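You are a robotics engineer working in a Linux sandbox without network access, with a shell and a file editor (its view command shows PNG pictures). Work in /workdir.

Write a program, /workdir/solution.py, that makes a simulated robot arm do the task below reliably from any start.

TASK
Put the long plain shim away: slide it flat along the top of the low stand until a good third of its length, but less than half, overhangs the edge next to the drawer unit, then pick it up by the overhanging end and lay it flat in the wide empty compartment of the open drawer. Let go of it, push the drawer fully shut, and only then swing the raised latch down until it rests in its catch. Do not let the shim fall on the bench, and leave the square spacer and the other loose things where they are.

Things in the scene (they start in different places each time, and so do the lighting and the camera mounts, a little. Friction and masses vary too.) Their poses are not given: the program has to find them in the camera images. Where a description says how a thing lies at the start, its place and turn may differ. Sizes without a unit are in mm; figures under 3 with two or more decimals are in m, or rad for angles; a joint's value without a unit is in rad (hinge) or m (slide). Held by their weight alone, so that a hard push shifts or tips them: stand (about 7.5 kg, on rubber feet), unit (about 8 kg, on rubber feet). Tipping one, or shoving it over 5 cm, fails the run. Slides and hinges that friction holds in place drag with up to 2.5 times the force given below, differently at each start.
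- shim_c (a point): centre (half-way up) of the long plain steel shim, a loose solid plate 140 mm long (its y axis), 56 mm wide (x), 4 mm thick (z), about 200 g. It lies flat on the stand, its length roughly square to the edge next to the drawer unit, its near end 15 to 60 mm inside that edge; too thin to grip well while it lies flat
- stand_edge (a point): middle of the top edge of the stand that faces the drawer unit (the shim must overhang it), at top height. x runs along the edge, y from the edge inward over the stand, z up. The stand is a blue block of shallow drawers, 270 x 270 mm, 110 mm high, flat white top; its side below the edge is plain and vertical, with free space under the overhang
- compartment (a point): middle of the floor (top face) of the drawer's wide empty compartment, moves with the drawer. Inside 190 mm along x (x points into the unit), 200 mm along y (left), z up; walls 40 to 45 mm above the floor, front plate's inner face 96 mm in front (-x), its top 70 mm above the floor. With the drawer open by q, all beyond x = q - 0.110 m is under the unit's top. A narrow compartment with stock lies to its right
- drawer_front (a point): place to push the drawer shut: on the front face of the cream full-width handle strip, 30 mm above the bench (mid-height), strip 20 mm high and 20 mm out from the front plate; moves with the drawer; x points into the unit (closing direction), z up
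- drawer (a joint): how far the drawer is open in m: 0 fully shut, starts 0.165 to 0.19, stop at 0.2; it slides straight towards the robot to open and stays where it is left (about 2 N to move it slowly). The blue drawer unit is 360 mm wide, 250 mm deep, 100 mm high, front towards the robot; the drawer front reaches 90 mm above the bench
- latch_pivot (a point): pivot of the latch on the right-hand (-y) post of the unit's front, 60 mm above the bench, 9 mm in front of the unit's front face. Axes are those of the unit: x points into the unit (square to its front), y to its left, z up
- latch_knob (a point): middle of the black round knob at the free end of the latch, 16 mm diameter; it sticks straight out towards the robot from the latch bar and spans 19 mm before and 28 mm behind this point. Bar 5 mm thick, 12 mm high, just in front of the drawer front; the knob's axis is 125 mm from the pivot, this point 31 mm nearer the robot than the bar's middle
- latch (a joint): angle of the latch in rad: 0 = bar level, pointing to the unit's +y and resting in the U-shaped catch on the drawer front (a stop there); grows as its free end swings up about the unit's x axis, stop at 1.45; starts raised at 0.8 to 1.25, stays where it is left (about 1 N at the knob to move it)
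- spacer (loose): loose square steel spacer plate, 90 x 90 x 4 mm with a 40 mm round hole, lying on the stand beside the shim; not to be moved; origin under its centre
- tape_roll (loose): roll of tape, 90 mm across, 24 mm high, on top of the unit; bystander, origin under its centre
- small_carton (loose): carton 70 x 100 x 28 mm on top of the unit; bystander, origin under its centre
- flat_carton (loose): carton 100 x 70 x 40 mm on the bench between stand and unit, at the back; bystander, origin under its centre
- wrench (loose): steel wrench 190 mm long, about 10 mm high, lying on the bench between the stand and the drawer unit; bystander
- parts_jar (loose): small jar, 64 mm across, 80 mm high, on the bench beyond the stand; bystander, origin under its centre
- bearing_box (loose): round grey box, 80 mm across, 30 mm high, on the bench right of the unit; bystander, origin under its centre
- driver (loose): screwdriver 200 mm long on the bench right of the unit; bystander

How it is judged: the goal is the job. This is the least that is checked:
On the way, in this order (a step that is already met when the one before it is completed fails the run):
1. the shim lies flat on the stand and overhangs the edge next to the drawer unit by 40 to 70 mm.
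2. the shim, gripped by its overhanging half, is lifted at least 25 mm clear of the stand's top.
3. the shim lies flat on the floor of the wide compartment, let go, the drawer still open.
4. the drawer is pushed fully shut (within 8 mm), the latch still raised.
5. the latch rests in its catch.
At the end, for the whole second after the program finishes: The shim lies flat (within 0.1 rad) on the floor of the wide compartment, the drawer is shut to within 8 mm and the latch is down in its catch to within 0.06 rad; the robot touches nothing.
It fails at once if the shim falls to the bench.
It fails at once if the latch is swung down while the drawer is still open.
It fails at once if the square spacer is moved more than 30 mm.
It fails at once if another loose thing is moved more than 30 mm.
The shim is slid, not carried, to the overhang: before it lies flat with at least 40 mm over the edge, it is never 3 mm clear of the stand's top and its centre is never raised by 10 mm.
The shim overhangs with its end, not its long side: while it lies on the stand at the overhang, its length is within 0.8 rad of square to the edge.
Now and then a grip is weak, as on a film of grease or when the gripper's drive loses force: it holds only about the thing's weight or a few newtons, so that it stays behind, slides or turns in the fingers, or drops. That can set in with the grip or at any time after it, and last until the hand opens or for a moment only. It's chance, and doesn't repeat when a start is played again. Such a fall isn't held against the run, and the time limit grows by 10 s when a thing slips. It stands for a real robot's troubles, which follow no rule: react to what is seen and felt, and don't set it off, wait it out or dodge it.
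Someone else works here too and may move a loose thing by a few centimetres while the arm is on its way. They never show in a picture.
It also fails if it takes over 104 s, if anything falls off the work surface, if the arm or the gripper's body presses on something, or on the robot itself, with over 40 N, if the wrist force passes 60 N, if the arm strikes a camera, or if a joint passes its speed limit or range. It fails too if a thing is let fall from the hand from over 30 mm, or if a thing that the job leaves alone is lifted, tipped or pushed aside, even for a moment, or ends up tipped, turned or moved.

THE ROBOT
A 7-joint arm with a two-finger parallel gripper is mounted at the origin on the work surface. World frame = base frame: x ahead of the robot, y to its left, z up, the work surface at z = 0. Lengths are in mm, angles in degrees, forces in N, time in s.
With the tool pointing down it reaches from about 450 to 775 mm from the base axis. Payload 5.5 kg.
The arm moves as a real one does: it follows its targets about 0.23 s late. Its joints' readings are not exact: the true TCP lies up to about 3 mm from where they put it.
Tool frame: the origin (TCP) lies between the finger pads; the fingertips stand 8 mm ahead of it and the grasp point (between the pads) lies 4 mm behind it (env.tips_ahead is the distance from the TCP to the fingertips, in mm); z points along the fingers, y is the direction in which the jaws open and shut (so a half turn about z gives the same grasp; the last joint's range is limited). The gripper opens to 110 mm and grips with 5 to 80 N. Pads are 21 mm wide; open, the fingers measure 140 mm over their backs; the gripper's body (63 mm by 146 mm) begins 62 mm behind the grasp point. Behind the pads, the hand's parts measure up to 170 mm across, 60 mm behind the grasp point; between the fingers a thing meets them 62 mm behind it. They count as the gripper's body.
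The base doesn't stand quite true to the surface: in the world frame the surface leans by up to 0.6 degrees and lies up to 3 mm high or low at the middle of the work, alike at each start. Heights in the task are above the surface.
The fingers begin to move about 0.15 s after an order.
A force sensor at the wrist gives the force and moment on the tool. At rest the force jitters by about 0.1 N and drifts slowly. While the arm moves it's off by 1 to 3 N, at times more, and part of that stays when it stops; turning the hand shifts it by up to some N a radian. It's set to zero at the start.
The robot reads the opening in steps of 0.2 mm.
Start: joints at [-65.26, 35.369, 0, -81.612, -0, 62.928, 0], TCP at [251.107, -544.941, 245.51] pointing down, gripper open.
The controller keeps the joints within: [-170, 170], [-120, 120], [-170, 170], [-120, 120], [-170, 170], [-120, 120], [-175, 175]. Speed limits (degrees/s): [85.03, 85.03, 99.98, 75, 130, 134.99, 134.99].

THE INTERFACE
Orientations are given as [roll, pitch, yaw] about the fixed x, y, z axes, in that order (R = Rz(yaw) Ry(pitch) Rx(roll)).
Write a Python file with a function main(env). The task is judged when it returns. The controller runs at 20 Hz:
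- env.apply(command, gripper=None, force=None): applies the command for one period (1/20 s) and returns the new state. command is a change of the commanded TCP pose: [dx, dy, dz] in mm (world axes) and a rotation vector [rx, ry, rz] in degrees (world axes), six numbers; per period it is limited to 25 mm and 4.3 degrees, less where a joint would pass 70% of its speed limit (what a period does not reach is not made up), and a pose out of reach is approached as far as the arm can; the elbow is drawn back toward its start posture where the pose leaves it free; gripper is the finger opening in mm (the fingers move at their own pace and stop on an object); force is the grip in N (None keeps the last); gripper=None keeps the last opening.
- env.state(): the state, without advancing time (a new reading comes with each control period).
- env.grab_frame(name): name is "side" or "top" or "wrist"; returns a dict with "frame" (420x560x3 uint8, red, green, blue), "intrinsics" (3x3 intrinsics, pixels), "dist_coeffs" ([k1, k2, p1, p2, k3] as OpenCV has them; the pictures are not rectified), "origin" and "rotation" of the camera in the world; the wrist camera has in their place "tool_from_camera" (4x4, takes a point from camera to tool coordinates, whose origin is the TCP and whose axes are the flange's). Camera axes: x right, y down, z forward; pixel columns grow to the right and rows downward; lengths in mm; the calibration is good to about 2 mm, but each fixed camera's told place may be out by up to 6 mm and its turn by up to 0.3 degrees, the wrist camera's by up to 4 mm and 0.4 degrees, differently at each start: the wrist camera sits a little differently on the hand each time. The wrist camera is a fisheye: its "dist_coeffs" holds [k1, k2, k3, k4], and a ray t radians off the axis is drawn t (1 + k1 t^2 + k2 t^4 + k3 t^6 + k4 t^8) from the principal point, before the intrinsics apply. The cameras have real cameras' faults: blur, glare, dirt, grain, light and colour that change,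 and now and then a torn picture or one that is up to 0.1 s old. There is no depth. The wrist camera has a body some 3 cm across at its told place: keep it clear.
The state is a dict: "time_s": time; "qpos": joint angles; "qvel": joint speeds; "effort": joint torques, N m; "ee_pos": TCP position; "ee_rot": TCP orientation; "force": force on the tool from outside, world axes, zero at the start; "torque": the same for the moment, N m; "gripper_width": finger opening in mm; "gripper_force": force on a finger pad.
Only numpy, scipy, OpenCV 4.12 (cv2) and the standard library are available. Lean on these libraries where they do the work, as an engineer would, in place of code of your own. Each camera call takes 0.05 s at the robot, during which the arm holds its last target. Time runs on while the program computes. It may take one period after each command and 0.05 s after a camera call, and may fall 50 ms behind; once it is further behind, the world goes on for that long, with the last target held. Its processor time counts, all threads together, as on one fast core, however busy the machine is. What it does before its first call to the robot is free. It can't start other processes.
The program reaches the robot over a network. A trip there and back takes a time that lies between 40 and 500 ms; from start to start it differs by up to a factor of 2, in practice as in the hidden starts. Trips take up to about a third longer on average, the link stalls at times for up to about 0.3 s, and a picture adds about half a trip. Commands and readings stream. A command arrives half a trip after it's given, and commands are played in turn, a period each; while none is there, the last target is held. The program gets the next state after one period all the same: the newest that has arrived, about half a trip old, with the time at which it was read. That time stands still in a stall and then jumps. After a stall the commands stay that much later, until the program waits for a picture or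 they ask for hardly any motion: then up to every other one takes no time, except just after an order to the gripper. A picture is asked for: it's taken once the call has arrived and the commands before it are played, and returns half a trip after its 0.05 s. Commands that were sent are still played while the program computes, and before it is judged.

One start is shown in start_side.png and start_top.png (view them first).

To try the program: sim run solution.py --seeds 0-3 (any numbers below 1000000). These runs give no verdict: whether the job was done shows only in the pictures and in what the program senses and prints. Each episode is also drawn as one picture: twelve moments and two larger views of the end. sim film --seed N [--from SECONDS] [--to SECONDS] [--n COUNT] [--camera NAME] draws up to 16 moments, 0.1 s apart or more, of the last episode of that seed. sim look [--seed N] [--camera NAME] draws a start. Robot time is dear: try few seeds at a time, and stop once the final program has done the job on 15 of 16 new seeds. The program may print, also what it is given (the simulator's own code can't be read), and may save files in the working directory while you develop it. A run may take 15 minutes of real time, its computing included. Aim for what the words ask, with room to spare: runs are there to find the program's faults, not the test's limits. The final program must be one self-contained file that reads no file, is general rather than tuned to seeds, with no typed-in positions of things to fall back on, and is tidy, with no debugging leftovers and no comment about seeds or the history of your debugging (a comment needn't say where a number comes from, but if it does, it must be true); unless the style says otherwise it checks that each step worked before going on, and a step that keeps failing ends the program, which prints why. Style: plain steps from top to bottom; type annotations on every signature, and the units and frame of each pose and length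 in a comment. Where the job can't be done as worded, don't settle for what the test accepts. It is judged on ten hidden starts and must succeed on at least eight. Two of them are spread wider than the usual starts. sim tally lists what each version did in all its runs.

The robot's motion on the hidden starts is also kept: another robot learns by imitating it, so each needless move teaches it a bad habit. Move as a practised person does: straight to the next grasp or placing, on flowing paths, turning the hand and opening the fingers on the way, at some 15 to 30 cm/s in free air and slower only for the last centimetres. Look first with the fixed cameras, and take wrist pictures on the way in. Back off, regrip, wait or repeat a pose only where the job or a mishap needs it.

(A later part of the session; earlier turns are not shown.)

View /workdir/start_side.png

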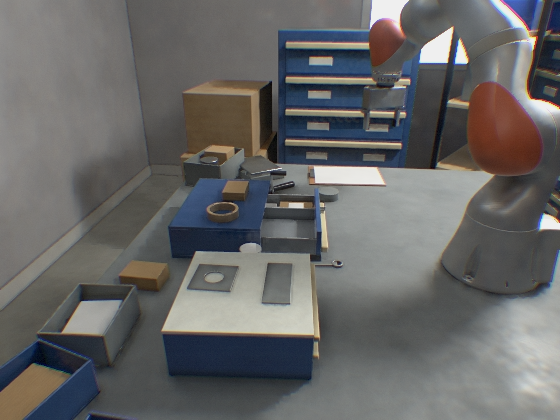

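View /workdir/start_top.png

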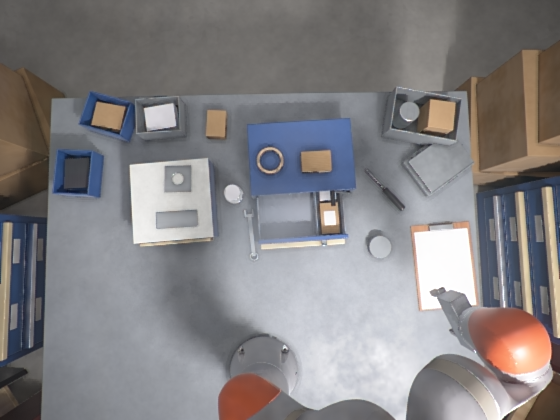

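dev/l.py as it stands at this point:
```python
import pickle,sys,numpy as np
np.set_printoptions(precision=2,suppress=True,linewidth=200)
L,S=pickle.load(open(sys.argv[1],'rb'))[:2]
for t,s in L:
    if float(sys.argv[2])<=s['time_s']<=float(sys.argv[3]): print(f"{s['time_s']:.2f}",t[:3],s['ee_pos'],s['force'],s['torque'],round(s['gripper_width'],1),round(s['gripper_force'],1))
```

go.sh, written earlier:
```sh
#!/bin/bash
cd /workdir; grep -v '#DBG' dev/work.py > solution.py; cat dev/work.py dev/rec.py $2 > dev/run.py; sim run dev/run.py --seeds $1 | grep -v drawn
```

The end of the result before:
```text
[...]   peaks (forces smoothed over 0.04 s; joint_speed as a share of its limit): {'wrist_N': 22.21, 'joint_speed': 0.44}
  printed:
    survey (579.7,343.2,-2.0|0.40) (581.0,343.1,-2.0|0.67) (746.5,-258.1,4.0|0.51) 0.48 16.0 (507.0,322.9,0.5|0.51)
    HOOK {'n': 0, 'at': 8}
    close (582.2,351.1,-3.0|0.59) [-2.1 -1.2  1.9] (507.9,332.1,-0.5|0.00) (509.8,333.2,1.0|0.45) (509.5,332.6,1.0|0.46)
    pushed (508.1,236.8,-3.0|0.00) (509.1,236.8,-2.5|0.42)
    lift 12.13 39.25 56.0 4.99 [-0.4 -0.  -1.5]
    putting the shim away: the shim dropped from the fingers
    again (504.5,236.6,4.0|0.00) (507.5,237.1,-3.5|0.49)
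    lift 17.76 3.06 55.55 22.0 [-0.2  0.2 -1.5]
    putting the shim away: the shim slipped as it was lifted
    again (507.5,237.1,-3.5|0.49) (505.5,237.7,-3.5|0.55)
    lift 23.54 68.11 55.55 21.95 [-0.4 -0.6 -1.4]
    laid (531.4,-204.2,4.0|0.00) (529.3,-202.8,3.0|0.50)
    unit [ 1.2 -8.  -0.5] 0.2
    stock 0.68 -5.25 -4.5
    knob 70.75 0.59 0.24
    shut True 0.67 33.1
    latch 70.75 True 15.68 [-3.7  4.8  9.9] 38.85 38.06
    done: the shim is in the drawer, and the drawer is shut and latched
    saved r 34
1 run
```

```bash
cd /workdir && python3 dev/l.py data/r34.pkl 15.6 19.2;  python3 dev/l.py data/r34.pkl 22.2 23.8; sim film --seed 16 --from 16.6 --to 19.2 --n 12 --camera wrist
```

```text
15.61 [508.3  250.71 149.09] [510.77 306.47 164.56] [-0.23  1.06  0.61] [ 0.04  0.01 -0.01] 80.0 0.0
15.66 [507.83 243.02 146.96] [510.8  299.7  162.65] [-0.14  0.71  1.21] [ 0.03  0.   -0.01] 80.0 0.0
15.70 [507.36 235.32 144.83] [510.71 293.78 161.03] [ 0.02  0.07 -0.1 ] [ 0.03  0.01 -0.01] 80.0 0.0
15.74 [506.89 227.62 142.7 ] [510.56 287.74 159.35] [0.04 0.47 0.36] [ 0.02  0.01 -0.01] 80.0 0.0
15.80 [506.43 220.04 140.56] [510.22 279.21 156.98] [ 0.03  0.43 -0.31] [-0.01  0.02 -0.01] 80.0 0.0
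15.83 [506.   213.04 138.39] [510.03 274.5  155.7 ] [-0.44  0.38 -0.51] [ 0.02  0.01 -0.  ] 80.0 0.0
15.91 [505.65 207.29 136.17] [509.45 263.95 152.77] [ 0.44  0.56 -0.11] [ 0.02  0.02 -0.01] 80.0 0.0
15.96 [505.4  203.3  133.86] [509.04 256.72 150.73] [ 0.54 -0.46 -0.44] [ 0.01  0.02 -0.01] 80.0 0.0
16.01 [505.27 201.12 131.46] [508.63 249.38 148.72] [ 0.1   0.35 -0.08] [ 0.02  0.03 -0.  ] 80.0 0.0
16.05 [505.22 200.29 129.  ] [508.25 243.18 146.98] [0.43 0.72 0.43] [ 0.01  0.02 -0.  ] 80.0 0.0
16.10 [505.21 200.13 126.51] [507.83 235.77 144.88] [0.64 0.09 0.22] [-0.01  0.02 -0.  ] 80.0 0.0
16.16 [505.21 200.13 124.01] [507.32 227.4  142.4 ] [-0.37  0.25  0.51] [-0.03  0.01 -0.01] 80.0 0.0
16.21 [505.21 200.13 121.51] [506.92 220.9  140.26] [-0.9  -0.76  0.72] [-0.06  0.02 -0.  ] 80.0 0.0
16.26 [505.21 200.13 119.11] [506.53 215.28 138.04] [-0.85 -1.63  0.16] [-0.06  0.03 -0.01] 80.0 0.0
16.31 [505.21 200.13 117.03] [506.2  210.83 135.77] [-0.63 -0.8   0.3 ] [-0.05  0.03  0.  ] 80.0 0.0
16.36 [505.21 200.13 115.49] [505.94 207.49 133.47] [-0.24 -1.04 -0.01] [-0.05  0.01  0.  ] 80.0 0.0
16.41 [505.21 200.13 114.57] [505.73 205.08 131.09] [-0.17 -0.09  0.61] [-0.03  0.02 -0.01] 80.0 0.0
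16.45 [505.21 200.13 114.17] [505.59 203.72 129.07] [-0.36  0.11  0.48] [-0.02  0.02 -0.  ] 80.0 0.0
16.51 [505.21 200.13 114.08] [505.48 202.4  126.29] [-0.19  0.13  0.16] [-0.01  0.03 -0.  ] 80.0 0.0
16.56 [505.21 200.13 114.08] [505.38 201.61 123.89] [-0.47 -0.42  0.05] [-0.02  0.02 -0.  ] 80.0 0.0
16.61 [505.21 200.13 114.08] [505.34 201.07 121.67] [-0.16  0.26  0.07] [-0.01  0.02 -0.01] 80.0 0.0
16.65 [505.21 200.13 114.08] [505.27 200.79 120.02] [-0.19  0.17 -0.15] [ 0.    0.02 -0.01] 80.0 0.0
16.71 [505.21 200.13 114.08] [505.27 200.51 118.13] [-0.07 -0.37 -0.17] [-0.01  0.01 -0.  ] 80.0 0.0
16.76 [505.21 200.13 114.08] [505.18 200.35 116.88] [-0.25 -0.2  -0.21] [-0.    0.02 -0.01] 80.0 0.0
16.81 [505.21 200.13 114.08] [505.19 200.28 116.02] [-0.42 -0.02  0.23] [ 0.    0.02 -0.01] 80.0 0.0
16.85 [505.21 200.13 114.08] [505.19 200.19 115.47] [-0.32 -0.34  0.4 ] [-0.    0.02 -0.01] 80.0 0.0
16.88 [505.21 200.13 114.08] [505.16 200.18 115.12] [-0.32 -0.37 -0.07] [-0.    0.01 -0.01] 80.0 0.0
16.93 [505.21 200.13 114.08] [505.2  200.16 114.83] [-0.45 -0.07 -0.01] [-0.01  0.02 -0.01] 80.0 0.0
16.98 [505.21 200.13 114.08] [505.17 200.12 114.57] [-0.5  -0.05  0.2 ] [-0.    0.02 -0.01] 70.8 0.0
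17.06 [505.21 200.13 114.08] [505.18 200.13 114.36] [-0.88 -0.11  2.37] [ 0.03  0.06 -0.  ] 55.6 21.9
17.08 [505.21 200.13 114.21] [505.2  200.14 114.34] [-0.93 -0.14  2.72] [-0.01  0.13  0.01] 55.6 21.9
17.16 [505.21 200.13 114.78] [505.16 200.12 114.25] [-1.23 -0.27  3.52] [-0.01  0.19  0.01] 55.6 21.9
17.20 [505.21 200.13 116.09] [505.19 200.14 114.25] [-1.29 -0.29  3.85] [-0.01  0.17  0.01] 55.6 21.9
17.26 [505.21 200.13 118.28] [505.24 200.12 114.23] [-0.39 -0.06  0.87] [-0.01  0.   -0.01] 55.6 22.0
17.31 [505.21 200.13 121.08] [505.24 200.09 114.2 ] [-0.43 -0.06  1.61] [-0.    0.03 -0.01] 55.6 22.0
17.34 [505.21 200.13 123.89] [505.21 200.1  114.2 ] [-0.39  0.01  1.63] [ 0.01  0.02 -0.01] 55.6 22.0
17.38 [505.21 200.13 126.08] [505.21 200.08 114.22] [-0.34  0.11  0.72] [ 0.01  0.01 -0.01] 55.6 22.0
17.43 [505.21 200.13 127.39] [505.18 200.07 114.35] [-0.21  0.2  -1.35] [ 0.   -0.01 -0.02] 55.6 22.0
17.51 [505.21 200.13 127.95] [505.1  200.05 115.29] [-0.14  0.02 -1.65] [ 0.01  0.   -0.01] 55.6 22.0
17.55 [505.21 200.13 128.08] [505.12 200.06 116.27] [-0.22  0.14 -1.63] [ 0.01  0.01 -0.01] 55.6 22.0
17.58 [505.21 200.13 128.08] [505.1  200.08 117.23] [-0.3   0.15 -1.68] [ 0.01  0.03 -0.01] 55.6 22.0
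17.66 [505.21 200.13 128.08] [505.15 200.08 120.01] [-0.02  0.32 -1.5 ] [ 0.02  0.02 -0.  ] 55.6 22.0
17.68 [505.21 200.13 128.08] [505.16 200.09 120.95] [-0.01  0.32 -1.46] [-0.01  0.01 -0.  ] 55.6 22.0
17.76 [505.21 200.13 128.08] [505.18 200.11 123.56] [-0.18  0.21 -1.5 ] [-0.05  0.03 -0.  ] 55.6 22.0
17.81 [505.21 200.13 127.99] [505.16 200.05 124.87] [-0.36 -0.04 -1.45] [-0.06  0.03 -0.01] 55.6 22.0
17.83 [505.21 200.13 127.59] [505.17 200.07 125.41] [-0.18  0.06 -1.51] [-0.06  0.03 -0.01] 55.6 22.0
17.91 [505.21 200.13 126.72] [505.19 200.06 126.6 ] [-0.26 -0.02 -1.62] [-0.06  0.02 -0.  ] 55.6 22.0
17.96 [505.21 200.13 125.5 ] [505.16 200.04 127.08] [-0.24 -0.12 -1.69] [-0.06  0.02 -0.  ] 55.6 22.0
18.01 [505.21 200.13 124.24] [505.17 200.11 127.4 ] [-0.42 -0.17 -1.95] [-0.06  0.03 -0.01] 55.6 22.0
18.06 [505.21 200.13 123.27] [505.17 200.12 127.62] [-0.45 -0.01 -1.77] [-0.06  0.02 -0.  ] 55.6 22.0
18.11 [505.21 200.13 122.76] [505.18 200.07 127.68] [-0.4  -0.08 -1.56] [-0.06  0.03 -0.01] 55.6 22.0
18.15 [505.21 200.13 122.6 ] [505.15 200.09 127.54] [-0.32 -0.14 -1.57] [-0.06  0.02 -0.01] 55.6 22.0
18.21 [505.21 200.13 122.58] [505.15 200.09 127.15] [-0.23 -0.02 -1.7 ] [-0.06  0.03 -0.01] 55.6 22.0
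18.26 [505.21 200.13 122.58] [505.15 200.09 126.53] [ 0.   -0.23 -2.1 ] [-0.06  0.02 -0.01] 55.6 22.0
18.31 [505.21 200.13 122.58] [505.19 200.07 125.8 ] [-0.23 -0.04 -1.82] [-0.07  0.03 -0.01] 55.6 22.0
18.36 [505.21 200.13 122.58] [505.15 200.07 125.  ] [-0.22 -0.06 -1.79] [-0.06  0.02 -0.01] 55.6 22.0
18.41 [505.21 200.13 122.58] [505.15 200.08 124.32] [-0.02 -0.1  -1.62] [-0.06  0.02 -0.01] 55.6 22.0
18.45 [505.21 200.13 122.58] [505.14 200.05 123.85] [-0.33 -0.03 -1.99] [-0.06  0.02 -0.  ] 55.6 22.0
18.49 [505.21 200.13 122.58] [505.11 200.07 123.48] [-0.52  0.1  -1.95] [-0.06  0.02 -0.  ] 55.6 22.0
18.56 [505.21 200.13 122.58] [505.12 200.09 123.13] [-0.22  0.05 -1.8 ] [-0.06  0.03 -0.  ] 55.6 22.0
18.59 [505.21 200.13 122.58] [505.12 200.09 123.  ] [-0.21 -0.05 -1.74] [-0.06  0.02 -0.  ] 55.6 22.0
18.64 [505.21 200.13 122.58] [505.13 200.04 122.84] [-0.38  0.13 -1.65] [-0.06  0.02 -0.01] 55.6 22.0
18.70 [505.21 200.13 122.58] [505.12 200.05 122.72] [-0.36 -0.04 -1.68] [-0.06  0.02 -0.  ] 55.6 22.0
18.76 [505.21 200.13 122.88] [505.14 200.03 122.65] [-0.52 -0.15  0.21] [ 0.    0.02 -0.01] 58.7 0.0
18.81 [505.21 200.13 124.17] [505.19 200.05 122.67] [-0.49 -0.01  0.29] [ 0.    0.02 -0.01] 71.0 0.0
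18.86 [505.22 200.29 127.04] [505.2  200.06 122.64] [-0.5  -0.05  0.15] [ 0.    0.02 -0.01] 76.8 0.0
18.87 [505.27 201.12 131.38] [505.22 200.08 122.65] [-0.27 -0.02  0.05] [ 0.    0.02 -0.01] 77.3 0.0
18.95 [505.4  203.31 136.33] [505.18 200.11 122.63] [-0.46  0.02  0.13] [ 0.01  0.02 -0.01] 79.5 0.0
18.98 [505.65 207.33 140.83] [505.16 200.1  122.65] [-0.44  0.06  0.02] [ 0.01  0.02 -0.01] 79.7 0.0
19.05 [506.   213.13 144.2 ] [505.14 200.09 122.84] [-0.52  0.15 -0.35] [ 0.01  0.01 -0.  ] 80.0 0.0
19.10 [506.44 220.2  146.55] [505.16 200.05 123.44] [-0.82 -0.13 -0.58] [ 0.    0.02 -0.01] 80.0 0.0
19.14 [506.91 227.87 148.43] [505.13 200.22 124.42] [-0.45  0.03 -0.76] [ 0.    0.02 -0.01] 80.0 0.0
22.20 [503.24 200.75 114.46] [503.68 204.65 129.62] [-0.56 -0.39  0.67] [-0.03  0.02 -0.  ] 80.0 0.0
22.24 [503.24 200.75 114.16] [503.68 203.56 127.66] [ 0.35 -0.01  0.74] [-0.02  0.01 -0.01] 80.0 0.0
22.28 [503.24 200.75 114.09] [503.5  202.73 125.63] [-0.36  0.34  0.21] [-0.01  0.02 -0.01] 80.0 0.0
22.34 [503.24 200.75 114.09] [503.4  201.92 122.9 ] [-0.47 -0.02  0.3 ] [-0.01  0.02 -0.  ] 80.0 0.0
22.39 [503.24 200.75 114.09] [503.31 201.51 120.79] [-1.   -0.47 -0.47] [-0.01  0.02 -0.01] 80.0 0.0
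22.45 [503.24 200.75 114.09] [503.26 201.23 118.74] [-1.15 -0.43 -0.03] [-0.01  0.03 -0.02] 80.0 0.0
22.50 [503.24 200.75 114.09] [503.24 201.04 117.36] [-0.88 -0.47 -0.09] [ 0.    0.03 -0.01] 80.0 0.0
22.54 [503.24 200.75 114.09] [503.27 200.96 116.54] [-0.36 -0.05 -0.52] [ 0.    0.02 -0.  ] 80.0 0.0
22.60 [503.24 200.75 114.09] [503.22 200.85 115.64] [-0.59  0.02 -0.3 ] [ 0.    0.02 -0.01] 80.0 0.0
22.63 [503.24 200.75 114.09] [503.22 200.81 115.28] [-0.47  0.19 -0.15] [ 0.01  0.02 -0.01] 80.0 0.0
22.70 [503.24 200.75 114.09] [503.24 200.78 114.8 ] [-0.48 -0.02  0.12] [ 0.01  0.03 -0.01] 80.0 0.0
22.74 [503.24 200.75 114.09] [503.22 200.74 114.61] [-0.53  0.16  0.08] [ 0.01  0.02 -0.  ] 77.1 0.0
22.78 [503.24 200.75 114.09] [503.24 200.71 114.45] [-0.27  0.24  0.05] [ 0.01  0.02 -0.01] 65.9 0.0
22.85 [503.24 200.75 114.09] [503.24 200.73 114.33] [-0.67 -0.23  2.2 ] [-0.04  0.11  0.  ] 55.6 22.0
22.89 [503.24 200.75 114.22] [503.25 200.72 114.3 ] [-0.96 -0.12  2.61] [0.   0.14 0.01] 55.6 22.0
22.94 [503.24 200.75 114.79] [503.24 200.78 114.27] [-1.23 -0.16  3.19] [-0.01  0.18 -0.  ] 55.6 22.0
22.98 [503.24 200.75 116.1 ] [503.25 200.75 114.29] [-1.2  -0.04  3.35] [-0.01  0.18  0.  ] 55.6 22.0
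23.05 [503.24 200.75 118.29] [503.24 200.74 114.23] [-1.29 -0.23  3.59] [-0.01  0.19  0.01] 55.6 21.9
23.10 [503.24 200.75 121.09] [503.24 200.71 114.23] [-1.25 -0.19  3.63] [-0.02  0.19  0.01] 55.6 21.9
23.14 [503.24 200.75 123.9 ] [503.26 200.71 114.26] [-1.24 -0.07  3.24] [-0.    0.18  0.01] 55.6 21.9
23.19 [503.24 200.75 126.09] [503.2  200.71 114.34] [-1.09  0.35  1.68] [0.03 0.13 0.  ] 55.6 22.0
23.24 [503.24 200.75 127.4 ] [503.19 200.7  114.63] [-0.33  0.03 -1.69] [ 0.01  0.   -0.01] 55.6 22.0
23.28 [503.24 200.75 127.96] [503.14 200.67 115.14] [-0.27 -0.35 -1.57] [-0.05  0.01 -0.01] 55.6 22.0
23.32 [503.24 200.75 128.09] [503.12 200.68 116.03] [-0.46 -0.22 -2.44] [-0.06  0.03 -0.  ] 55.6 22.0
23.39 [503.24 200.75 128.09] [503.12 200.7  118.12] [ 0.16 -0.63 -1.74] [-0.06  0.02 -0.  ] 55.6 22.0
23.43 [503.24 200.75 128.09] [503.15 200.67 119.67] [ 0.03 -0.79 -1.74] [-0.07  0.02 -0.01] 55.6 22.0
23.48 [503.24 200.75 128.09] [503.17 200.69 121.26] [ 0.06  0.05 -1.14] [-0.05  0.02 -0.  ] 55.6 22.0
23.54 [503.24 200.75 128.09] [503.19 200.72 123.56] [-0.44 -0.62 -1.43] [-0.07  0.02 -0.01] 55.6 22.0
23.60 [503.24 200.75 128.39] [503.21 200.73 125.1 ] [-0.22 -0.16 -1.34] [-0.06  0.02 -0.01] 55.6 22.0
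23.63 [503.24 200.75 129.68] [503.19 200.71 125.74] [-0.11 -0.23 -1.52] [-0.06  0.02  0.  ] 55.6 22.0
23.68 [503.24 200.75 132.68] [503.22 200.71 126.39] [ 0.   -0.15 -1.6 ] [-0.06  0.02 -0.  ] 55.6 22.0
23.75 [503.27 200.35 137.42] [503.19 200.69 127.13] [-0.46 -0.07 -1.73] [-0.06  0.02 -0.01] 55.6 22.0
23.80 [503.39 198.58 142.99] [503.21 200.7  127.44] [-0.47  0.03 -1.7 ] [-0.06  0.02 -0.  ] 55.6 22.0
picture: /workdir/pics/part_3_16.png
```

View /workdir/pics/part_3_16.png

```bash
cd /workdir && cat dev/h_weak.py; sim tally | tail -40
```

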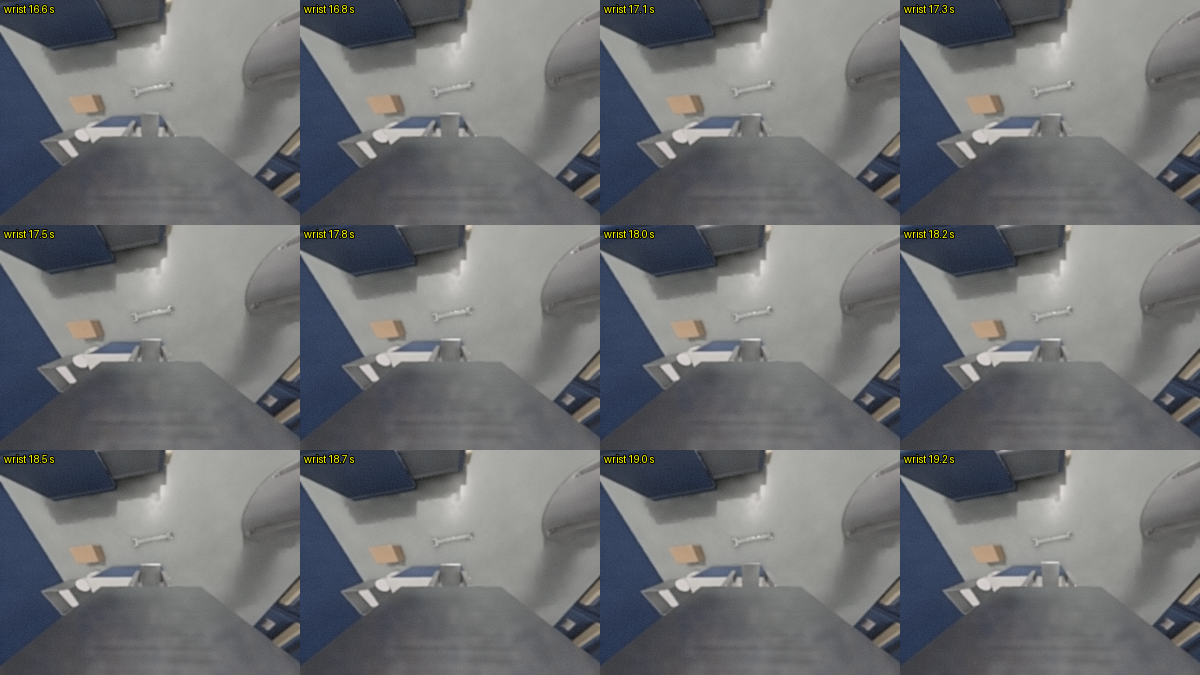

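```text
# weak grip from a moment of the carry on: the fingers are told a width that barely touches the shim
import random as _r
_W={'n':0,'at':None}
def _hook(s,g,f):
    if not s.L: return g,f
    st=s.L[-1][1]
    if _W['at'] is None:
        _W['at']=_r.SystemRandom().randint(12,34); _W['w']=_r.SystemRandom().choice([55.95,56.05,58]); _print('HOOK',_W)
    if g==0.0 and f==SHIM_GRIP and st['gripper_width']<60 and not _W.get('over'):
        _W['n']+=1
        if _W['n']>_W['at']:
            _W['on']=1
            if _W["w"]==58 and _W['n']>_W['at']+5: _W['over']=1; return g,f
            return _W['w'],5.0
    elif _W.get('on'): _W['over']=1
    return g,f
versions 1-6: 18 runs
version 7, dev/run.py: 6 runs, on seeds 7-12; peak wrist force 27 N, highest fall 1 mm, largest shift of a thing to be left alone 70 mm
version 8, dev/run.py: 1 runs, on seeds 12; peak wrist force 29 N, highest fall 1 mm, largest shift of a thing to be left alone 0 mm
version 9, dev/run.py: 4 runs, on seeds 0,2,4,7; peak wrist force 3 N, highest fall 52 mm, largest shift of a thing to be left alone 1 mm
version 10, dev/run.py: 1 runs, on seeds 13; peak wrist force 60 N, highest fall 26 mm, largest shift of a thing to be left alone 1 mm
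version 11, dev/run.py: 3 runs, on seeds 0,2,4; peak wrist force 26 N, highest fall 89 mm, largest shift of a thing to be left alone 1 mm
version 12, dev/run.py: 1 runs, on seeds 13; peak wrist force 25 N, highest fall 2 mm, largest shift of a thing to be left alone 0 mm
version 13, dev/run.py: 1 runs, on seeds 14; peak wrist force 24 N, highest fall 29 mm, largest shift of a thing to be left alone 0 mm
version 14, dev/run.py: 1 runs, on seeds 14; peak wrist force 20 N, highest fall 1 mm, largest shift of a thing to be left alone 0 mm
version 15, dev/run.py: 6 runs, on seeds 15-20; peak wrist force 24 N, highest fall 2 mm, largest shift of a thing to be left alone 0 mm
version 16, dev/run.py: 3 runs, on seeds 0,12,18; peak wrist force 27 N, highest fall 2 mm, largest shift of a thing to be left alone 0 mm
version 17, dev/run.py: 1 runs, on seeds 18; peak wrist force 23 N, highest fall 2 mm, largest shift of a thing to be left alone 0 mm
version 18, dev/run.py: 1 runs, on seeds 16; peak wrist force 22 N, highest fall 2 mm, largest shift of a thing to be left alone 0 mm
The program as it stands hasn't run.
```

```bash
cd /workdir && cat > dev/h_turn.py <<'EOF'
# grip near the very end and drop to the least force once carried, so that the shim swings down
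HOLD=62.0; CARRY_HEIGHT=195.0
_W={}
def _hook(s,g,f):
    if not s.L: return g,f
    st=s.L[-1][1]
    if g==0.0 and f==SHIM_GRIP and st['gripper_width']<61 and not _W.get('over'):
        if st['ee_pos'][2]>135: _W['on']=1
        if _W.get('on'): return g,5.0
    elif _W.get('on'): _W['over']=1
    return g,f
EOF
dev/go.sh 17 dev/h_turn.py
```

```text
seed 17: ran (41.34 s, 0.5 s of it while the program computed)
  peaks (forces smoothed over 0.04 s; joint_speed as a share of its limit): {'wrist_N': 24.02, 'joint_speed': 0.41}
  printed:
    survey (608.8,235.1,-2.0|0.34) (608.9,236.3,-2.0|0.66) (710.2,-222.7,1.5|0.67) 0.56 8.0 (544.3,194.7,0.5|0.43)
    close (615.4,230.8,-3.0|0.56) [ 2.5 -0.8  2.8] (550.1,190.3,-0.5|0.00) (552.2,192.2,-1.5|0.55) (552.3,192.5,-1.5|0.57)
    pushed (549.2,116.1,-3.0|0.00) (549.2,116.1,-3.5|0.44)
    lift 11.6 -1.67 26.66 0.0 [-0.2 -0.1  0.1]
    putting the shim away: the shim slipped as it was lifted
    again (549.2,116.1,-3.0|0.00) (546.8,117.8,-3.0|0.45)
    lift 17.84 -0.72 8.29 0.0 [0.3 0.2 0.1]
    putting the shim away: the shim slipped as it was lifted
    again (546.8,117.8,-3.0|0.45) (547.5,118.2,4.0|0.41)
    lift 24.15 115.66 55.55 21.99 [ 0.6  0.  -1.7]
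    laid (498.7,-172.9,1.5|0.00) (498.9,-178.9,2.0|0.60)
    unit [-1.2 -4.  -0.5] 0.25
    stock 0.57 -3.75 -1.5
    knob 49.75 0.65 0.23
    shut True 0.58 33.92
    latch 49.75 True 16.35 [-3.8 13.7 11. ] 40.38 38.67
    done: the shim is in the drawer, and the drawer is shut and latched
    saved r 35
1 run
```

```bash
cd /workdir && python3 dev/l.py data/r35.pkl 10.4 12.0; python3 dev/l.py data/r35.pkl 16.6 18.0; python3 dev/l.py data/r35.pkl 23.9 28.4; sim film --seed 17 --from 10.4 --to 11.9 --n 12 --camera wrist
```

```text
10.40 [546.    54.22 113.73] [546.19  55.93 123.74] [-0.42 -0.45  0.42] [-0.02  0.01  0.01] 80.0 0.0
10.44 [546.    54.22 113.73] [546.12  55.44 121.97] [-0.01 -0.34 -0.23] [-0.01  0.    0.  ] 80.0 0.0
10.50 [546.    54.22 113.73] [546.08  54.93 119.71] [ 0.13 -0.18 -0.39] [ 0.  0. -0.] 80.0 0.0
10.54 [546.    54.22 113.73] [546.02  54.76 118.3 ] [ 0.15 -0.42  0.05] [ 0.  0. -0.] 80.0 0.0
10.61 [546.    54.22 113.73] [545.99  54.52 116.58] [0.24 0.03 0.06] [-0.    0.01 -0.  ] 80.0 0.0
10.64 [546.    54.22 113.73] [546.02  54.44 115.98] [ 0.1  -0.16 -0.11] [ 0.01  0.   -0.  ] 80.0 0.0
10.70 [546.    54.22 113.73] [546.    54.32 115.12] [ 0.16 -0.2  -0.1 ] [ 0.  0. -0.] 80.0 0.0
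10.76 [546.    54.22 113.73] [546.02  54.31 114.62] [0.2  0.12 0.03] [0.   0.   0.01] 80.0 0.0
10.81 [546.    54.22 113.73] [545.99  54.29 114.29] [0.22 0.26 0.09] [0. 0. 0.] 80.0 0.0
10.83 [546.    54.22 113.73] [545.99  54.27 114.21] [ 0.1  -0.07  0.15] [0.   0.01 0.  ] 77.1 0.0
10.89 [546.    54.22 113.73] [545.99  54.26 114.01] [0.01 0.07 0.22] [ 0.01  0.01 -0.  ] 60.0 0.0
10.96 [546.    54.22 113.85] [546.02  54.24 113.92] [-0.07 -0.07  1.16] [0.01 0.05 0.01] 55.6 22.0
11.01 [546.    54.22 114.42] [546.01  54.2  113.84] [-0.16 -0.06  1.2 ] [0.01 0.06 0.01] 55.6 22.0
11.04 [546.    54.22 115.73] [545.97  54.23 113.8 ] [-0.07 -0.06  1.33] [0.01 0.06 0.01] 55.6 22.0
11.09 [546.    54.22 117.92] [546.    54.21 113.77] [-0.01 -0.08  1.32] [-0.    0.07  0.01] 55.6 22.0
11.15 [546.    54.22 120.72] [546.03  54.21 113.77] [ 0.22 -0.11  0.45] [-0.03 -0.02 -0.  ] 55.8 10.1
11.20 [546.    54.22 123.53] [546.04  54.19 113.77] [ 0.41 -0.09  0.66] [-0.01 -0.03 -0.01] 55.8 8.8
11.24 [546.    54.22 125.72] [546.03  54.2  113.79] [ 0.44 -0.2  -0.14] [ 0.   -0.04 -0.01] 55.8 8.6
11.30 [546.    54.22 127.03] [546.01  54.21 113.96] [ 0.6   0.03 -1.13] [ 0.01 -0.02 -0.01] 55.8 8.6
11.33 [546.    54.22 127.6 ] [545.98  54.2  114.19] [ 0.49 -0.13 -1.04] [ 0.01 -0.03 -0.01] 55.8 8.6
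11.38 [546.    54.22 127.73] [545.94  54.2  114.9 ] [ 0.19 -0.63 -1.4 ] [ 0.01 -0.02 -0.02] 55.8 8.6
11.44 [546.    54.22 127.73] [545.96  54.2  116.35] [-0.04 -0.27 -1.14] [ 0.02 -0.03 -0.02] 55.8 8.6
11.50 [546.    54.22 127.73] [545.96  54.2  118.32] [-0.09  0.18 -0.57] [ 0.   -0.   -0.01] 55.8 8.6
11.54 [546.    54.22 127.73] [545.98  54.22 119.94] [ 0.13  0.14 -0.79] [-0.    0.02 -0.01] 55.6 8.6
11.60 [546.    54.22 127.73] [546.02  54.21 122.12] [-0.22 -0.13  0.11] [0.   0.02 0.  ] 26.7 0.0
11.62 [546.    54.22 127.63] [546.06  54.21 122.96] [-0.26 -0.72  0.33] [0.01 0.02 0.  ] 15.9 0.0
11.68 [546.    54.22 127.23] [546.06  54.24 124.37] [-0.27 -0.61  0.43] [0.01 0.01 0.  ] 5.6 0.0
11.74 [546.    54.22 126.37] [546.08  54.21 125.68] [ 0.16 -0.25  0.41] [ 0.01  0.01 -0.  ] 1.3 0.0
11.77 [546.    54.22 125.14] [546.04  54.22 126.05] [0.42 0.05 0.25] [ 0.01  0.02 -0.  ] 0.9 0.0
11.85 [546.    54.22 123.88] [546.01  54.22 126.84] [ 0.41 -0.22  0.17] [ 0.01  0.02 -0.  ] 0.4 0.0
11.90 [546.    54.22 122.91] [546.04  54.22 127.14] [ 0.39 -0.04  0.14] [ 0.01  0.02 -0.  ] 0.4 0.0
11.95 [546.    54.22 122.4 ] [546.    54.22 127.28] [ 0.27 -0.    0.16] [0.01 0.01 0.  ] 0.4 0.0
11.99 [546.    54.22 122.24] [546.03  54.22 127.33] [ 0.25 -0.18  0.33] [0.01 0.01 0.  ] 0.4 0.0
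16.63 [543.59  55.85 113.74] [543.73  57.2  122.93] [ 0.51 -0.48 -0.15] [-0.01  0.    0.  ] 80.0 0.0
16.68 [543.59  55.85 113.74] [543.7   56.81 121.14] [0.28 0.13 0.42] [-0.01  0.01  0.01] 80.0 0.0
16.74 [543.59  55.85 113.74] [543.63  56.39 118.68] [ 0.33 -0.12 -0.12] [-0.01  0.01  0.01] 80.0 0.0
16.78 [543.59  55.85 113.74] [543.61  56.23 117.44] [ 0.39  0.   -0.08] [-0.01  0.01  0.01] 80.0 0.0
16.82 [543.59  55.85 113.74] [543.58  56.13 116.46] [ 0.11  0.16 -0.07] [-0.   -0.    0.01] 80.0 0.0
16.88 [543.59  55.85 113.74] [543.56  56.03 115.56] [ 0.    0.15 -0.01] [0. 0. 0.] 80.0 0.0
16.94 [543.59  55.85 113.74] [543.55  55.91 114.8 ] [0.45 0.16 0.27] [-0.    0.01 -0.  ] 80.0 0.0
16.98 [543.59  55.85 113.74] [543.58  55.92 114.51] [0.18 0.19 0.19] [0.   0.01 0.01] 77.1 0.0
17.02 [543.59  55.85 113.74] [543.53  55.9  114.3 ] [0.17 0.   0.22] [-0.  0. -0.] 68.3 0.0
17.06 [543.59  55.85 113.74] [543.6   55.88 114.14] [-1.75  0.63  0.71] [0.03 0.23 0.12] 55.8 22.4
17.09 [543.59  55.85 113.87] [543.57  55.86 114.05] [0.04 0.1  1.23] [0.   0.04 0.02] 55.6 22.0
17.18 [543.59  55.85 114.43] [543.56  55.88 113.88] [-0.24  0.29  1.62] [0.04 0.07 0.02] 55.6 22.0
17.23 [543.59  55.85 115.74] [543.58  55.86 113.87] [-0.32  0.22  1.59] [0.05 0.08 0.02] 55.6 22.0
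17.29 [543.59  55.85 117.93] [543.61  55.85 113.81] [-0.19  0.22  0.48] [0.01 0.08 0.05] 55.8 8.0
17.33 [543.59  55.85 120.74] [543.59  55.85 113.79] [0.05 0.14 0.58] [0.01 0.03 0.01] 56.0 5.6
17.38 [543.59  55.85 123.54] [543.57  55.86 113.77] [0.15 0.26 0.6 ] [0.01 0.02 0.02] 56.0 5.3
17.44 [543.59  55.85 125.73] [543.55  55.84 113.8 ] [ 0.14  0.19 -0.51] [0.   0.04 0.02] 56.0 5.2
17.48 [543.59  55.85 127.04] [543.54  55.84 113.94] [ 0.12  0.24 -0.63] [-0.    0.03  0.03] 56.0 5.2
17.53 [543.59  55.85 127.61] [543.53  55.83 114.38] [ 0.2   0.23 -0.83] [-0.    0.03  0.02] 56.0 5.2
17.58 [543.59  55.85 127.74] [543.51  55.84 115.27] [-0.22  0.53 -0.94] [-0.    0.02  0.03] 56.0 5.2
17.63 [543.59  55.85 127.74] [543.52  55.84 116.63] [-0.33  0.08 -0.89] [-0.01  0.02  0.02] 56.0 5.2
17.68 [543.59  55.85 127.74] [543.49  55.84 118.02] [-0.46  0.37 -0.72] [-0.01  0.05  0.02] 55.8 5.2
17.71 [543.59  55.85 127.74] [543.55  55.85 119.33] [-0.53  0.58  0.11] [-0.01  0.04  0.02] 55.8 5.2
17.76 [543.59  55.85 127.74] [543.54  55.83 121.21] [ 0.26  0.39 -0.32] [ 0.   -0.01  0.01] 47.0 0.0
17.84 [543.59  55.85 127.74] [543.64  55.85 123.92] [0.3  0.25 0.13] [0.01 0.   0.01] 8.3 0.0
17.88 [543.59  55.85 127.65] [543.62  55.88 124.74] [-0.08  0.17  0.57] [-0.01  0.    0.  ] 4.0 0.0
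17.93 [543.59  55.85 127.24] [543.63  55.87 125.68] [-0.03  0.26  0.24] [ 0. -0.  0.] 1.3 0.0
17.98 [543.59  55.85 126.38] [543.61  55.83 126.44] [0.33 0.34 0.16] [-0.    0.01  0.01] 0.4 0.0
23.93 [551.78  56.34 127.7 ] [551.71  56.35 115.04] [-0.09  0.15 -1.86] [-0.04 -0.02 -0.  ] 55.6 22.0
24.00 [551.78  56.34 127.7 ] [551.68  56.32 116.82] [ 0.17  0.18 -2.41] [-0.13  0.    0.01] 55.6 22.0
24.04 [551.78  56.34 127.7 ] [551.68  56.32 118.28] [ 0.51 -0.04 -1.71] [-0.1  -0.01 -0.  ] 55.6 22.0
24.08 [551.78  56.34 127.7 ] [551.72  56.32 119.89] [ 0.14  0.13 -2.14] [-0.11 -0.    0.  ] 55.6 22.0
24.15 [551.78  56.34 127.7 ] [551.75  56.33 122.33] [ 0.56  0.01 -1.72] [-0.11 -0.    0.01] 55.6 22.0
24.20 [551.78  56.34 128.  ] [551.76  56.33 123.85] [ 0.57 -0.52 -1.73] [-0.11 -0.    0.  ] 55.6 22.0
24.24 [551.78  56.34 129.29] [551.77  56.36 124.84] [ 0.27 -0.68 -1.72] [-0.11 -0.    0.  ] 55.6 22.0
24.29 [551.78  56.34 132.29] [551.73  56.36 125.69] [ 0.32 -0.18 -1.84] [-0.11 -0.    0.  ] 55.6 22.0
24.33 [551.63  55.99 137.13] [551.75  56.33 126.26] [ 0.18 -0.03 -1.73] [-0.11 -0.01  0.01] 55.6 22.0
24.39 [550.97  54.45 143.14] [551.75  56.32 126.77] [ 0.24 -0.19 -1.49] [-0.11 -0.    0.  ] 55.6 22.0
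24.44 [549.43  50.88 149.23] [551.73  56.3  127.08] [ 0.11  0.05 -1.66] [-0.11 -0.    0.01] 55.6 22.0
24.48 [546.87  44.93 154.53] [551.75  56.31 127.26] [ 0.16 -0.24 -2.14] [-0.11 -0.01 -0.  ] 55.6 22.0
24.52 [543.43  36.95 158.92] [551.7   56.33 127.66] [ 0.16 -0.06 -2.42] [-0.11 -0.    0.  ] 55.6 22.0
24.57 [539.48  27.78 162.77] [551.69  56.34 128.56] [ 0.13  0.15 -2.23] [-0.11 -0.    0.  ] 55.6 22.0
24.64 [535.38  18.26 166.45] [551.61  56.14 131.04] [-0.08  0.32 -2.68] [-0.1  -0.01  0.01] 55.6 22.0
24.69 [531.28   8.74 170.14] [551.43  55.66 134.06] [ 1.12  0.57 -2.5 ] [-0.06 -0.02  0.01] 55.6 22.0
24.73 [527.19  -0.78 173.83] [551.08  55.01 136.54] [ 0.38  1.48 -2.3 ] [-0.04 -0.03  0.  ] 55.6 22.0
24.79 [523.09 -10.3  177.52] [549.9   52.13 142.28] [ 0.98  1.31 -0.98] [-0.01 -0.04  0.01] 55.6 22.0
24.85 [518.99 -19.82 181.21] [548.05  47.51 147.55] [ 1.15  1.38 -0.86] [ 0.   -0.04  0.  ] 55.6 22.0
24.89 [514.89 -29.34 184.9 ] [546.26  43.01 151.31] [ 0.46  2.2  -0.81] [-0.02 -0.04  0.01] 55.6 22.0
24.94 [510.79 -38.86 188.58] [543.54  36.47 155.57] [ 0.74  0.71 -1.36] [-0.04 -0.03  0.01] 55.6 22.0
24.99 [506.76 -48.36 192.12] [540.47  29.01 159.73] [ 0.99  0.75 -0.95] [ 0.05 -0.01  0.  ] 56.0 5.0
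25.02 [503.04 -57.72 194.91] [538.83  24.99 161.79] [ 1.27  1.11 -1.83] [ 0.09 -0.01  0.01] 56.0 5.0
25.07 [500.02 -66.79 196.08] [535.27  16.55 165.68] [ 0.8   1.28 -1.09] [-0.07  0.05  0.03] 56.0 5.0
25.12 [497.99 -75.46 194.96] [531.6    7.78 169.59] [ 0.7   1.3  -0.26] [-0.01  0.01  0.01] 56.0 5.0
25.18 [496.97 -83.7  191.48] [526.5   -4.31 174.66] [ 0.74 -0.11 -0.94] [-0.02 -0.01  0.  ] 56.0 5.0
25.22 [496.7  -91.64 186.23] [523.87 -10.48 177.15] [ 0.44  0.31 -0.87] [-0.02  0.01  0.01] 56.0 5.0
25.28 [496.81 -99.42 180.11] [518.58 -22.87 182.09] [ 1.02 -0.5  -1.02] [0.03 0.01 0.01] 56.0 5.0
25.35 [ 497.01 -107.16  173.77] [513.39 -35.34 186.6 ] [-0.28 -0.12 -0.57] [0.08 0.02 0.01] 55.8 5.0
25.36 [ 497.22 -114.9   167.44] [512.75 -36.93 187.12] [-0.35 -0.16 -0.43] [0.07 0.03 0.  ] 55.8 5.0
25.40 [ 497.42 -122.64  161.1 ] [509.76 -44.59 189.29] [-1.09  0.2  -1.03] [0.05 0.05 0.  ] 55.8 5.0
25.48 [ 497.62 -130.38  154.76] [505.19 -58.17 191.25] [-1.   -5.25  1.54] [-1.17 -0.05  0.07] 55.8 5.0
25.52 [ 497.82 -138.07  148.46] [502.87 -66.86 190.78] [ 0.04  0.55 -0.02] [0.07 0.05 0.02] 55.8 5.0
25.59 [ 498.02 -145.59  142.29] [500.76 -78.02 187.95] [0.23 0.02 0.62] [0.09 0.02 0.02] 55.8 5.0
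25.63 [ 498.21 -152.78  136.35] [499.87 -84.83 185.08] [-1.06  0.26  0.31] [0.1  0.03 0.01] 55.8 5.0
25.70 [ 498.39 -159.58  130.71] [498.96 -95.52 179.15] [-0.19  1.    0.67] [0.12 0.   0.02] 55.8 5.0
25.75 [ 498.56 -166.03  125.33] [ 498.66 -103.39  174.1 ] [-0.55  0.78 -0.33] [0.13 0.01 0.02] 55.8 5.0
25.80 [ 498.72 -172.25  120.11] [ 498.52 -111.24  168.61] [-0.47  1.53 -1.41] [ 0.14 -0.    0.02] 55.8 5.0
25.85 [ 498.88 -178.39  114.96] [ 498.47 -119.    162.85] [-1.31  0.65 -0.35] [ 0.14 -0.01  0.02] 55.8 5.0
25.89 [ 499.04 -184.52  109.81] [ 498.49 -125.41  157.95] [-0.68  0.1  -0.73] [ 0.13 -0.01  0.01] 55.8 5.0
25.94 [ 499.2  -190.65  104.66] [ 498.61 -133.03  152.07] [ 0.36 -0.12 -1.26] [ 0.14 -0.03  0.01] 55.8 5.0
25.98 [ 499.36 -196.78   99.52] [ 498.7  -139.18  147.13] [-0.24  0.01 -1.14] [ 0.21 -0.03  0.02] 55.8 5.0
26.03 [ 499.52 -202.91   94.37] [ 498.75 -146.36  141.31] [ 0.9  1.  -0.8] [ 0.2  -0.01  0.02] 55.8 5.0
26.08 [ 499.68 -208.91   89.21] [ 498.9  -153.26  135.66] [ 0.64  0.44 -1.59] [ 0.21 -0.01  0.01] 55.8 5.0
26.14 [ 499.82 -214.47   83.98] [ 499.01 -161.1   129.2 ] [ 0.73  0.04 -1.76] [ 0.21 -0.02  0.02] 55.8 5.0
26.19 [ 499.95 -219.2    78.64] [ 499.2  -167.64  123.86] [ 0.24  1.32 -1.29] [ 0.21 -0.01  0.02] 55.8 5.0
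26.24 [ 500.04 -222.86   73.16] [ 499.3  -174.07  118.53] [ 0.48  1.36 -0.93] [ 0.2  -0.02  0.01] 55.8 5.0
26.29 [ 500.11 -225.54   67.54] [ 499.43 -180.38  113.26] [ 0.54  1.7  -0.07] [ 0.2  -0.01  0.02] 55.8 5.0
26.32 [ 500.17 -227.57   61.83] [ 499.54 -184.59  109.77] [-0.18  1.65 -0.63] [ 0.18 -0.01  0.02] 56.0 5.0
26.38 [ 500.21 -229.33   56.09] [ 499.72 -191.75  103.7 ] [-0.03  0.53 -0.52] [ 0.17 -0.02  0.02] 56.0 5.0
26.45 [ 500.26 -231.01   50.45] [ 499.89 -199.81   96.76] [-0.1   0.35  0.25] [ 0.09 -0.02  0.02] 56.0 5.0
26.47 [ 500.3  -232.5    45.24] [ 499.96 -201.71   95.02] [0.23 0.42 0.8 ] [ 0.08 -0.01  0.01] 56.0 5.0
26.52 [ 500.33 -233.66   40.8 ] [ 500.07 -207.22   89.75] [-0.22  0.81 -0.14] [-0.03  0.    0.01] 56.0 5.0
26.58 [ 500.35 -234.4    37.33] [ 500.17 -213.61   82.61] [-0.32 -0.09  0.59] [0.05 0.07 0.01] 55.8 5.0
26.60 [ 500.36 -234.76   34.75] [ 500.2  -215.05   80.81] [0.54 0.67 0.77] [ 0.06 -0.02  0.  ] 55.8 5.0
26.66 [ 500.36 -234.87   32.74] [ 500.27 -219.36   74.39] [ 0.33  0.09 -0.37] [ 0.07 -0.    0.01] 55.8 5.0
26.74 [ 500.36 -234.88   31.02] [ 500.38 -224.35   65.13] [-0.14  1.   -0.29] [ 0.09 -0.    0.  ] 55.8 5.0
26.80 [ 500.36 -234.88   29.54] [ 500.4  -227.09   58.74] [ 0.77  0.68 -0.76] [ 0.09 -0.    0.01] 56.0 5.0
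26.85 [ 500.36 -234.88   28.43] [ 500.38 -229.06   53.55] [-0.53  0.86 -0.73] [ 0.1  -0.    0.01] 56.0 5.0
26.90 [ 500.36 -234.88   27.75] [ 500.38 -230.68   48.81] [-0.3   1.17 -1.05] [0.1  0.01 0.01] 56.0 5.0
26.93 [ 500.36 -234.88   27.45] [ 500.39 -231.57   46.04] [ 0.07  0.92 -0.75] [ 0.09 -0.01  0.  ] 56.0 5.0
26.98 [ 500.36 -234.88   27.37] [ 500.36 -232.57   42.22] [ 0.47  0.52 -0.99] [ 0.12 -0.01 -0.  ] 56.0 5.0
27.03 [ 500.36 -234.88   27.37] [ 500.33 -233.3    38.98] [ 0.3   0.35 -0.67] [ 0.11 -0.    0.  ] 56.0 5.0
27.10 [ 500.36 -234.88   27.37] [ 500.32 -233.91   35.46] [ 0.18 -0.08 -1.15] [ 0.11 -0.    0.01] 56.0 5.0
27.14 [ 500.36 -234.88   27.37] [ 500.32 -234.19   33.65] [ 0.46  0.03 -1.1 ] [0.12 0.01 0.01] 56.0 5.0
27.19 [ 500.36 -234.88   27.37] [ 500.29 -234.39   31.87] [ 0.03  0.06 -0.83] [0.13 0.   0.  ] 56.0 5.0
27.25 [ 500.36 -234.88   27.37] [ 500.3  -234.54   30.31] [-0.21  0.14 -1.05] [ 0.13 -0.   -0.  ] 56.0 5.0
27.28 [ 500.36 -234.88   27.37] [ 500.3  -234.64   29.64] [-0.07  0.4  -0.85] [ 0.12 -0.01  0.01] 56.0 5.0
27.31 [ 500.36 -234.88   27.37] [ 500.31 -234.68   29.24] [-0.02  0.4  -0.85] [0.13 0.   0.  ] 56.0 5.0
27.38 [ 500.36 -234.88   27.66] [ 500.34 -234.7    28.47] [ 0.17  0.43 -0.4 ] [ 0.13 -0.01  0.  ] 56.0 5.0
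27.43 [ 500.36 -234.88   28.96] [ 500.32 -234.75   28.06] [ 0.05  0.43 -0.56] [0.13 0.01 0.01] 56.0 5.0
27.50 [ 500.36 -234.88   31.96] [ 500.32 -234.81   27.72] [ 0.15  0.71 -0.47] [0.14 0.01 0.01] 56.0 5.0
27.53 [ 500.36 -234.88   36.96] [ 500.31 -234.81   27.63] [0.29 0.1  0.35] [-0.01  0.    0.01] 60.0 0.0
27.60 [ 500.36 -234.88   43.66] [ 500.35 -234.84   27.53] [0.23 0.16 0.31] [-0.   -0.    0.01] 64.5 0.0
27.63 [ 500.36 -234.88   51.37] [ 500.37 -234.89   27.53] [0.3  0.12 0.25] [-0.01  0.    0.01] 65.2 0.0
27.68 [ 500.36 -234.88   59.37] [ 500.34 -234.86   27.54] [0.15 0.17 0.16] [-0.    0.    0.01] 65.9 0.0
27.74 [ 500.36 -234.88   67.37] [ 500.33 -234.89   27.94] [ 0.08  0.11 -0.06] [-0.01 -0.01  0.01] 65.9 0.0
27.79 [ 500.36 -234.88   75.37] [ 500.29 -234.79   28.96] [ 0.07  0.02 -0.16] [-0.01 -0.   -0.  ] 66.1 0.0
27.81 [ 500.36 -234.88   83.37] [ 500.31 -234.86   29.52] [ 0.17  0.05 -0.3 ] [-0. -0. -0.] 66.1 0.0
27.85 [ 500.36 -234.88   91.37] [ 500.25 -234.89   31.41] [ 0.31  0.35 -0.67] [-0.01  0.    0.  ] 66.1 0.0
27.93 [ 500.36 -234.88   99.37] [ 500.28 -234.85   36.94] [ 1.2   0.27 -1.37] [-0.    0.01  0.  ] 66.1 0.0
27.96 [ 500.36 -234.88  107.26] [ 500.32 -234.88   40.25] [ 0.92 -0.2  -0.67] [ 0.    0.01 -0.  ] 66.1 0.0
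28.04 [ 500.36 -234.88  114.62] [ 500.45 -234.88   50.17] [ 0.31 -0.3  -1.  ] [0. 0. 0.] 66.1 0.0
28.09 [ 500.36 -234.88  120.73] [ 500.48 -234.98   56.95] [ 0.13  0.26 -0.99] [-0.    0.01  0.01] 66.1 0.0
28.15 [ 500.36 -234.88  125.03] [ 500.59 -234.98   65.39] [-0.33  0.3  -0.25] [0. 0. 0.] 66.1 0.0
28.19 [ 500.36 -234.88  127.44] [ 500.6  -235.04   71.61] [ 0.61  0.19 -1.36] [0. 0. 0.] 66.1 0.0
28.23 [ 500.36 -234.88  128.38] [ 500.63 -234.95   76.66] [ 0.48  0.62 -0.89] [ 0.01  0.01 -0.  ] 66.1 0.0
28.27 [ 500.36 -234.88  128.57] [ 500.68 -235.     84.39] [ 0.39  0.68 -0.29] [-0.01  0.    0.  ] 66.1 0.0
28.33 [ 500.36 -234.88  128.57] [ 500.7  -235.04   93.33] [-0.85  0.51 -0.23] [ 0.   -0.    0.01] 66.1 0.0
28.38 [ 500.36 -234.88  128.57] [ 500.72 -235.04   99.47] [-0.64  0.39  1.07] [-0.   -0.01  0.01] 66.1 0.0
picture: /workdir/pics/part_4_17.png
```

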